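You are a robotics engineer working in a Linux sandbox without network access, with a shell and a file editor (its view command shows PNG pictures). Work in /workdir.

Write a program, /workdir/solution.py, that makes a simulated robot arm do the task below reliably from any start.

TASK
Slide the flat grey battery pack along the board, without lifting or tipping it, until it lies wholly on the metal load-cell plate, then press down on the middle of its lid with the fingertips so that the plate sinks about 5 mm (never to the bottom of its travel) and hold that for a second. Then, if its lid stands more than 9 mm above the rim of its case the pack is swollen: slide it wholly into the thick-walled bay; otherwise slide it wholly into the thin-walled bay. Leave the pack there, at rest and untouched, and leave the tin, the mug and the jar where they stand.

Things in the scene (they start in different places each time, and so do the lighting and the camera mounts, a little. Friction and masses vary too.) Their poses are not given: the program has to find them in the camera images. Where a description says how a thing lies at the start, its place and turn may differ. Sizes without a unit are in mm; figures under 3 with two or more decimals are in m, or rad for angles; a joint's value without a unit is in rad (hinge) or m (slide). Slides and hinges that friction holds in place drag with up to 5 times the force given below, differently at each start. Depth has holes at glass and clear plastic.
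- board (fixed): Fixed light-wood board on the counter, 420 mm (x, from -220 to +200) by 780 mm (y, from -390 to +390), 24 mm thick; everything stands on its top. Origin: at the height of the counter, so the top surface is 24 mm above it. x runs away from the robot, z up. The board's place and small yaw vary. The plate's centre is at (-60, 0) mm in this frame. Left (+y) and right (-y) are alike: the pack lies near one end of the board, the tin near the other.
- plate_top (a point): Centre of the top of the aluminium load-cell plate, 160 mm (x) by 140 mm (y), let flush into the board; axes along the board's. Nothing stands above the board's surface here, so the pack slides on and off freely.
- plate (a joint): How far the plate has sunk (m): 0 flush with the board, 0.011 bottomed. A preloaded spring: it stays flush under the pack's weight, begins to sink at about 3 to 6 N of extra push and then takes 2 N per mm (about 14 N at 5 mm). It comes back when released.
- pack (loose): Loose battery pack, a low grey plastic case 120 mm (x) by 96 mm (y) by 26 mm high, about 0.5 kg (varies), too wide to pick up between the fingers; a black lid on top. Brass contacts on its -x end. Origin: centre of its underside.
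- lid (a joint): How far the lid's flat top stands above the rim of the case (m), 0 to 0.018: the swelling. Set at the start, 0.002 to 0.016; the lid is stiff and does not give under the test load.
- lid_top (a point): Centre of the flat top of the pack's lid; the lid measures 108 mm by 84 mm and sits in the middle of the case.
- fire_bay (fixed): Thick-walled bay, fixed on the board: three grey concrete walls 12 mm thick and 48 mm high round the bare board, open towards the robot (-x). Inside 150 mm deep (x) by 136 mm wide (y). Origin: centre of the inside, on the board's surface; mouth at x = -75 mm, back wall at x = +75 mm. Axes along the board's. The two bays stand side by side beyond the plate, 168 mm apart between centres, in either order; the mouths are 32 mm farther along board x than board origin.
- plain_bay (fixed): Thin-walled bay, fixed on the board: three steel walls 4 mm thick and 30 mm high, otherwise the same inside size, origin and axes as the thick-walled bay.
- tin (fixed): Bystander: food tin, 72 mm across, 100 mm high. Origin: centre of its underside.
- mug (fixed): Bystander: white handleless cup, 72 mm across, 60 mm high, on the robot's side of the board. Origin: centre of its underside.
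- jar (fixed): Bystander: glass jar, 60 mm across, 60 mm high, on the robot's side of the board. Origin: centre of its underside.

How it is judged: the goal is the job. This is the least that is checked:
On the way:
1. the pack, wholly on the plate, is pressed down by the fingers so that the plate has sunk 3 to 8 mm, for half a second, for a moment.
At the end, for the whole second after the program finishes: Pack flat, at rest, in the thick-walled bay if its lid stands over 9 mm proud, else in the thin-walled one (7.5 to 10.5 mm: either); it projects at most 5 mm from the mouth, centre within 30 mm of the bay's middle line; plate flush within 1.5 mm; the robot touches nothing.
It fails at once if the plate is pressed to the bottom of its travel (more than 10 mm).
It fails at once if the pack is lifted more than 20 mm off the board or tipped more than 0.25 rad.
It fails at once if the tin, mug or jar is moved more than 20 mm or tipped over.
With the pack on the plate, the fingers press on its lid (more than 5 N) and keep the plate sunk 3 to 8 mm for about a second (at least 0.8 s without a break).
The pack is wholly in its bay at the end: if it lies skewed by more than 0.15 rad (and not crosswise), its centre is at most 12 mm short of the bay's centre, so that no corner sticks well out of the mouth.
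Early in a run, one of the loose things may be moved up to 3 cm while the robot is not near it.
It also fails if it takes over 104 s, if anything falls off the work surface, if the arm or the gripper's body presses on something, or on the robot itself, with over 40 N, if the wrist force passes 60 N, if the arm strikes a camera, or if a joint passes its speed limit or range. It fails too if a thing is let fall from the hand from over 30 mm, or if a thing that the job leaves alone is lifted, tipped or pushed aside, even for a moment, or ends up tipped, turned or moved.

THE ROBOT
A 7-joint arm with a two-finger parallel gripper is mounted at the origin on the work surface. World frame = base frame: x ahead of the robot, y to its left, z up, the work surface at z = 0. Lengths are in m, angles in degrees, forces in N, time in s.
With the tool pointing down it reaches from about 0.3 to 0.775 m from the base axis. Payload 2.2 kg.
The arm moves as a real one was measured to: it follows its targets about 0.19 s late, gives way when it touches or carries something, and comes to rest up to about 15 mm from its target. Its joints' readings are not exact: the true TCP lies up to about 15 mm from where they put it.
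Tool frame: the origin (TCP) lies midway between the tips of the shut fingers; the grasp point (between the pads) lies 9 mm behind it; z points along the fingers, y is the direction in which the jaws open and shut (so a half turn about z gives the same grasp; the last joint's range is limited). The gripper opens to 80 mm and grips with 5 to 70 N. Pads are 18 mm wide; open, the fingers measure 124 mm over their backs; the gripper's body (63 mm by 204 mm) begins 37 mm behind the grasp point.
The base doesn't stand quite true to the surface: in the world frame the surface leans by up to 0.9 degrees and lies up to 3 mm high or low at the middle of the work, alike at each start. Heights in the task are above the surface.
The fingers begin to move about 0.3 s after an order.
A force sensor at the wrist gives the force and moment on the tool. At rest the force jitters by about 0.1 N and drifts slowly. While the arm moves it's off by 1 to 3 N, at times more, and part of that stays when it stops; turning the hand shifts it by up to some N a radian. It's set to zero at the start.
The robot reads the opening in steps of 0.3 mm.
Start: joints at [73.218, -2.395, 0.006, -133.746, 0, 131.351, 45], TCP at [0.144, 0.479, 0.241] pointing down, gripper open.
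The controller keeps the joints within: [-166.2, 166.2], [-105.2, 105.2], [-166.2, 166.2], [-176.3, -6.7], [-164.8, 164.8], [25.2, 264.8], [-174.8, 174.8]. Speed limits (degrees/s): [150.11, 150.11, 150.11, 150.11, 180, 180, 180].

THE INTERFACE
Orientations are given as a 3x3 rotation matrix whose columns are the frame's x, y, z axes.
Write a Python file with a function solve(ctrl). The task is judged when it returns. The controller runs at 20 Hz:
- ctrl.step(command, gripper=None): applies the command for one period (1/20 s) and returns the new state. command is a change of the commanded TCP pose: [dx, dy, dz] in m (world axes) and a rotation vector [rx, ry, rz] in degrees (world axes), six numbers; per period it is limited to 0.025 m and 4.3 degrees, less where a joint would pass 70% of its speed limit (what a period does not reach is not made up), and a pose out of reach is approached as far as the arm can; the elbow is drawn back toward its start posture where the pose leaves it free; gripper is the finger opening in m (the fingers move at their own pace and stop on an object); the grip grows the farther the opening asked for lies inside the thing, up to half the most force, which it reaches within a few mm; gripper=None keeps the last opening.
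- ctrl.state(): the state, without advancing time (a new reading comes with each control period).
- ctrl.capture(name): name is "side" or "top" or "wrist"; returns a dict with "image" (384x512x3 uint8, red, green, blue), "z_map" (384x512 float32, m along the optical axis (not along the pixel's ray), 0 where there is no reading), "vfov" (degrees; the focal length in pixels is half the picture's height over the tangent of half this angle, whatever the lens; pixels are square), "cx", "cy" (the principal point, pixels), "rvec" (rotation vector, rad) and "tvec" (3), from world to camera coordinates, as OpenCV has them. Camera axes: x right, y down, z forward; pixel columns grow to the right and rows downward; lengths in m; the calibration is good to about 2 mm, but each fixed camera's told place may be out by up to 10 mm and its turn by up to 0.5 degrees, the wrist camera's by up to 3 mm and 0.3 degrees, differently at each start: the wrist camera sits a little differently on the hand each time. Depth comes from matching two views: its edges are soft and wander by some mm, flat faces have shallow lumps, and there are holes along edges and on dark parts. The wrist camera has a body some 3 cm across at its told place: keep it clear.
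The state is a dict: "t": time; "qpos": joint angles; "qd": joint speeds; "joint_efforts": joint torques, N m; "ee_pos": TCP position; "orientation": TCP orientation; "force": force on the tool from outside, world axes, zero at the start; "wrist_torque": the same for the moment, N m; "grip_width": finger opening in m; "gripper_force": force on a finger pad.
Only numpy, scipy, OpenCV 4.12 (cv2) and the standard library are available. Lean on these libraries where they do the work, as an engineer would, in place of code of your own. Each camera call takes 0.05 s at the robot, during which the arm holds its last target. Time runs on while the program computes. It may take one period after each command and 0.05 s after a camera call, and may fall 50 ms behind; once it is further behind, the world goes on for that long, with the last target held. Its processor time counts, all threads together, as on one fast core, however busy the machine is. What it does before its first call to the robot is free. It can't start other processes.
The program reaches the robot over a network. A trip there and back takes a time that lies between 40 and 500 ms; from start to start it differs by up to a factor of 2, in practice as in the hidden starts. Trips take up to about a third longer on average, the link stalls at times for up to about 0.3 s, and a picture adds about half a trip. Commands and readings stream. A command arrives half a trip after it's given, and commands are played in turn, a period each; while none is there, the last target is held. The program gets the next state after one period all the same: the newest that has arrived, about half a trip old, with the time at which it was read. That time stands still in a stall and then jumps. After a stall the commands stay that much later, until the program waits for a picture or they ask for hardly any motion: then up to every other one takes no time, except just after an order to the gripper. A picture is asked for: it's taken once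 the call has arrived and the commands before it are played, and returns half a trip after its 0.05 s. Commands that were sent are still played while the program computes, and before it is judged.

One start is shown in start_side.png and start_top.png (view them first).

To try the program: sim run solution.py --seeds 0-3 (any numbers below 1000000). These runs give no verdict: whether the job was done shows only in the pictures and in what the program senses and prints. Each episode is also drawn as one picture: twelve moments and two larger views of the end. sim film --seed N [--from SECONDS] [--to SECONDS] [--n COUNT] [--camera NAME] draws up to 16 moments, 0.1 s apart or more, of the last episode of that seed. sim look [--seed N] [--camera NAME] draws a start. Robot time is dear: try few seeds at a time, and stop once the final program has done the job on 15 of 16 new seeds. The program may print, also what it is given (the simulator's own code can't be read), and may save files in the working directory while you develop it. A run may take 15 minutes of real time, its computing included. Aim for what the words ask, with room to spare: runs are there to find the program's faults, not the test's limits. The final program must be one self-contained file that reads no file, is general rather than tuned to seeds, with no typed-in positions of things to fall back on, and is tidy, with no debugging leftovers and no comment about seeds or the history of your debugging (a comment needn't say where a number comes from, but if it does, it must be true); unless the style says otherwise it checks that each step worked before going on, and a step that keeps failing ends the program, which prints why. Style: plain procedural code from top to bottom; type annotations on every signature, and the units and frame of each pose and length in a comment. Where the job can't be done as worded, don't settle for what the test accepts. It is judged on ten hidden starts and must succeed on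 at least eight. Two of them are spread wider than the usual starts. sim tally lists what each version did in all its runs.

View /workdir/start_side.png

View /workdir/start_top.png

```bash
cd /workdir; ls -la; sim --help; sim run --help; sim look --help; sim film --help; nproc; python3 -c "import numpy,scipy,cv2;print(numpy.__version__,scipy.__version__,cv2.__version__)"; python3 -c "import matplotlib"
```

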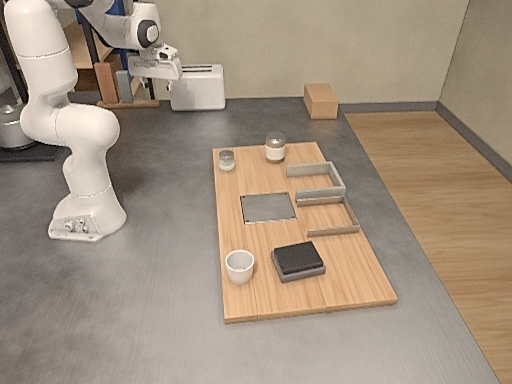

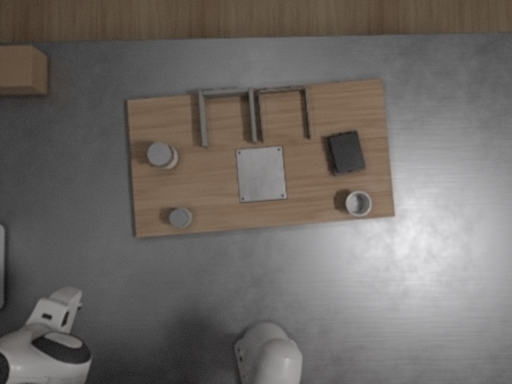

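```text
total 512
drwxr-xr-x  3 agent agent   4096 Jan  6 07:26 .
drwxr-xr-x 23 root  root    4096 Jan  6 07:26 ..
drwxr-xr-x  2 agent agent   4096 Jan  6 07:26 pics
-rw-r--r--  1 agent agent 281676 Jan  1  1970 start_side.png
-rw-r--r--  1 agent agent 227393 Jan  1  1970 start_top.png
usage: sim [-h] {run,look,film,tally} ...

positional arguments:
  {run,look,film,tally}

options:
  -h, --help            show this help message and exit
usage: sim run [-h] [--seeds SEEDS] [--film] program

positional arguments:
  program

options:
  -h, --help     show this help message and exit
  --seeds SEEDS
  --film
usage: sim look [-h] [--seed SEED] [--camera CAMERA]

options:
  -h, --help       show this help message and exit
  --seed SEED
  --camera CAMERA
usage: sim film [-h] [--seed SEED] [--from START] [--to STOP] [--n N]
                [--camera CAMERA]

options:
  -h, --help       show this help message and exit
  --seed SEED
  --from START
  --to STOP
  --n N
  --camera CAMERA
4
2.3.5 1.16.1 4.12.0
Traceback (most recent call last):
  File "<string>", line 1, in <module>
    import matplotlib
ModuleNotFoundError: No module named 'matplotlib'
```

```bash
cd /workdir; for s in 1 2 3 4 5 6; do sim look --seed $s --camera top; done; sim look --seed 1 --camera wrist; ls pics; sim tally
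```

```text
picture: /workdir/pics/look_1.png
picture: /workdir/pics/look_2.png
picture: /workdir/pics/look_3.png
picture: /workdir/pics/look_4.png
picture: /workdir/pics/look_5.png
picture: /workdir/pics/look_6.png
picture: /workdir/pics/look_7.png
look_1.png
look_2.png
look_3.png
look_4.png
look_5.png
look_6.png
look_7.png
no runs yet
```

```bash
cd /workdir; python3 -c "
import cv2,numpy as np
I=[cv2.imread(f'pics/look_{i}.png') for i in range(1,8)]
print([i.shape for i in I])
I.append(I[0]*0);I.append(I[0]*0)
cv2.imwrite('m.png',np.vstack([np.hstack(I[k:k+3]) for k in (0,3,6)]))"
```

View /workdir/m.png

```text
[(384, 512, 3), (384, 512, 3), (384, 512, 3), (384, 512, 3), (384, 512, 3), (384, 512, 3), (384, 512, 3)]
```

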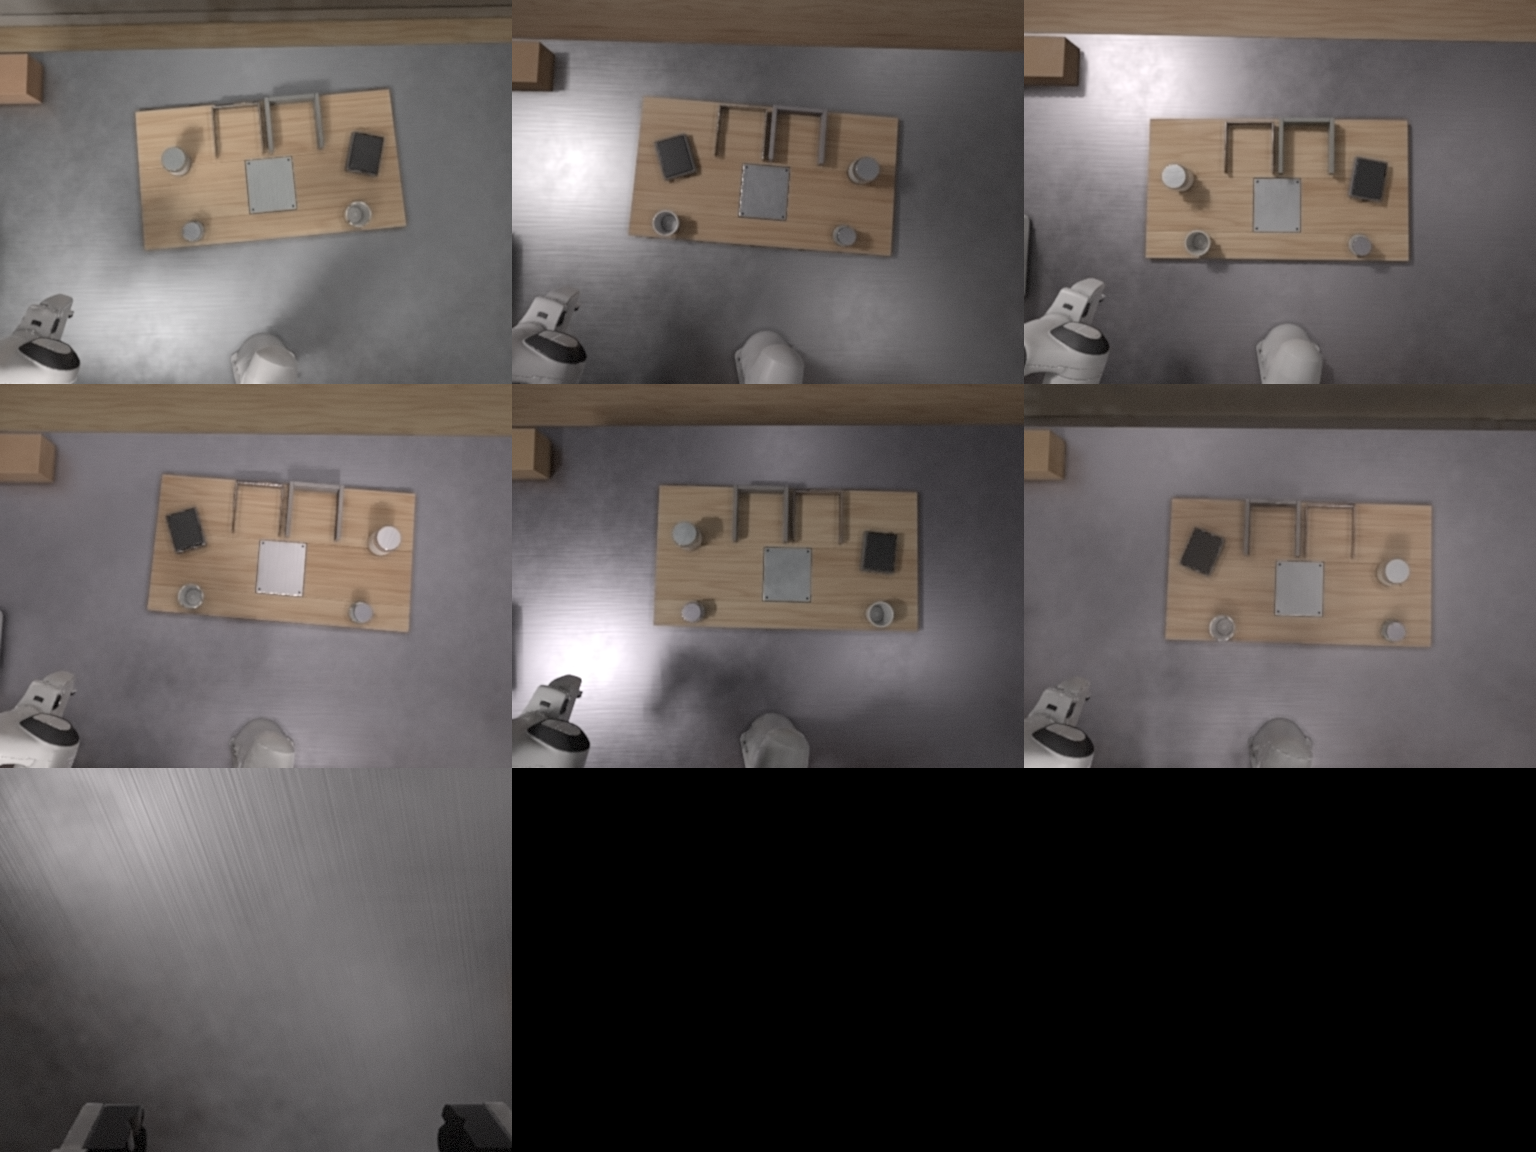

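```bash
cd /workdir; mkdir -p dev data; cat > dev/probe1.py <<'E'
import numpy as np, pickle, time, os
from scipy.spatial.transform import Rotation as Ro
def solve(ctrl):
    log=[];caps=[]
    s=ctrl.state(); print(s)
    P=np.array(s['ee_pos']); R=np.array(s['orientation'])
    def cap(n):
        t=ctrl.state()['t']; c=ctrl.capture(n); c['name']=n; c['state']=ctrl.state(); caps.append(c); print(n,t,c['state']['t'])
    def go(p,yaw,v=0.3,wait=16):
        nonlocal P,R
        Rt=Ro.from_euler('z',yaw,degrees=True).as_matrix()@np.diag([1,-1,-1.])
        d=np.array(p)-P; r=Ro.from_matrix(Rt@R.T).as_rotvec(degrees=True)
        n=int(max(np.linalg.norm(d)/v*20*1.5,np.linalg.norm(r)/3.5*1.5,4))
        u=np.linspace(0,1,n+1); u=np.diff(u*u*(3-2*u))
        for k in list(u)+[0]*wait:
            P=P+d*k; s=ctrl.step(np.r_[d*k,r*k]); log.append((P.copy(),s))
        R=Rt; print(P,s['ee_pos'],s['force'], Ro.from_matrix(np.array(s['orientation'])@R.T).as_rotvec(degrees=True), np.round(s['qpos']))
    cap('top');cap('side');cap('wrist')
    go([.48,.26,.25],0);cap('wrist')
    go([.45,0,.25],0);cap('wrist');cap('top')
    go([.48,-.26,.25],0);cap('wrist')
    go([.48,-.26,.16],90);cap('wrist')
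    go([.48,0,.16],90);cap('wrist')
    k=len(os.listdir('/workdir/data'))
    pickle.dump((caps,log),open(f'/workdir/data/p1_{k}.pkl','wb'))
E
time sim run dev/probe1.py --seeds 1; ls data
```

```text
seed 1: ran (16.07 s)
  peaks (forces smoothed over 0.04 s; joint_speed as a share of its limit): {'wrist_N': 1.17, 'joint_speed': 0.39}
  printed:
    {'t': 0.0, 'qpos': array([ 7.32184149e+01, -2.43800785e+00, -8.30479960e-03, -1.33711803e+02,
            2.09942763e-04,  1.31358273e+02,  4.49997806e+01]), 'qd': array([-0.06686549, -0.01694407,  0.08284048,  0.03868583,  0.03582938,
            0.03415618,  0.04001046]), 'joint_efforts': array([-1.03528132e-01, -2.68787329e+01, -9.87056578e-02,  2.03870542e+01,
            4.83876901e-01,  2.18217226e+00, -2.20874410e-02]), 'ee_pos': array([0.1445256 , 0.47900087, 0.24184889]), 'orientation': array([[ 2.88862198e-01,  9.57370595e-01,  4.17365544e-04],
           [ 9.57369551e-01, -2.88862499e-01,  1.41413029e-03],
           [ 1.47440801e-03, -8.91572153e-06, -9.99998913e-01]]), 'force': array([0., 0., 0.]), 'wrist_torque': array([ 0.00438887, -0.01004152,  0.00297089]), 'gripper_force': 0.0, 'grip_width': 0.080366}
    top 0.0 0.2333
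    side 0.2333 0.5583
    wrist 0.5583 0.8667
    [0.48 0.26 0.25] [0.48055309 0.25718159 0.2484707 ] [-3.19045938  0.35656592 -0.2239003 ] [-0.03740092 -1.17188006  1.09379246] [  42.    4.  -14. -125.    0.  130.   72.]
    wrist 3.675 4.0083
    [ 4.50000000e-01 -1.53956708e-17  2.50000000e-01] [0.45430451 0.00137361 0.24834417] [-3.51846137  0.51695201  0.07160623] [-0.1571884   1.05689312 -0.62052097] [  17.  -10.  -17. -141.   -4.  130.   49.]
    wrist 6.1083 6.4417
    top 6.4417 6.7583
    [ 0.48 -0.26  0.25] [ 0.48052096 -0.25980228  0.24814305] [-3.55961743  0.20161249  0.20039291] [-1.24853359 -0.56448282 -0.04367065] [  -9.    4.  -19. -125.    1.  130.   16.]
    wrist 8.8583 9.2
    [ 0.48 -0.26  0.16] [ 0.48104971 -0.25864621  0.16209388] [ 0.7452004   0.55614525 -0.09785663] [ 0.06127079  0.69471712 -0.57383726] [ -25.   13.   -3. -127.    1.  139.  -73.]
    wrist 11.9 12.25
    [4.80000000e-01 1.53956708e-17 1.60000000e-01] [4.84490754e-01 1.50894845e-04 1.56918223e-01] [ 0.65559643  0.83137082 -0.04866262] [0.8722868  0.93768718 0.25567305] [  -8.    5.    8. -139.    0.  143.  -46.]
    wrist 14.325 14.6917
seed 1 drawn, picture: /workdir/pics/film_1_1.png
1 run
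p1_0.pkl

real	0m13.677s
user	0m0.023s
sys	0m0.043s
```

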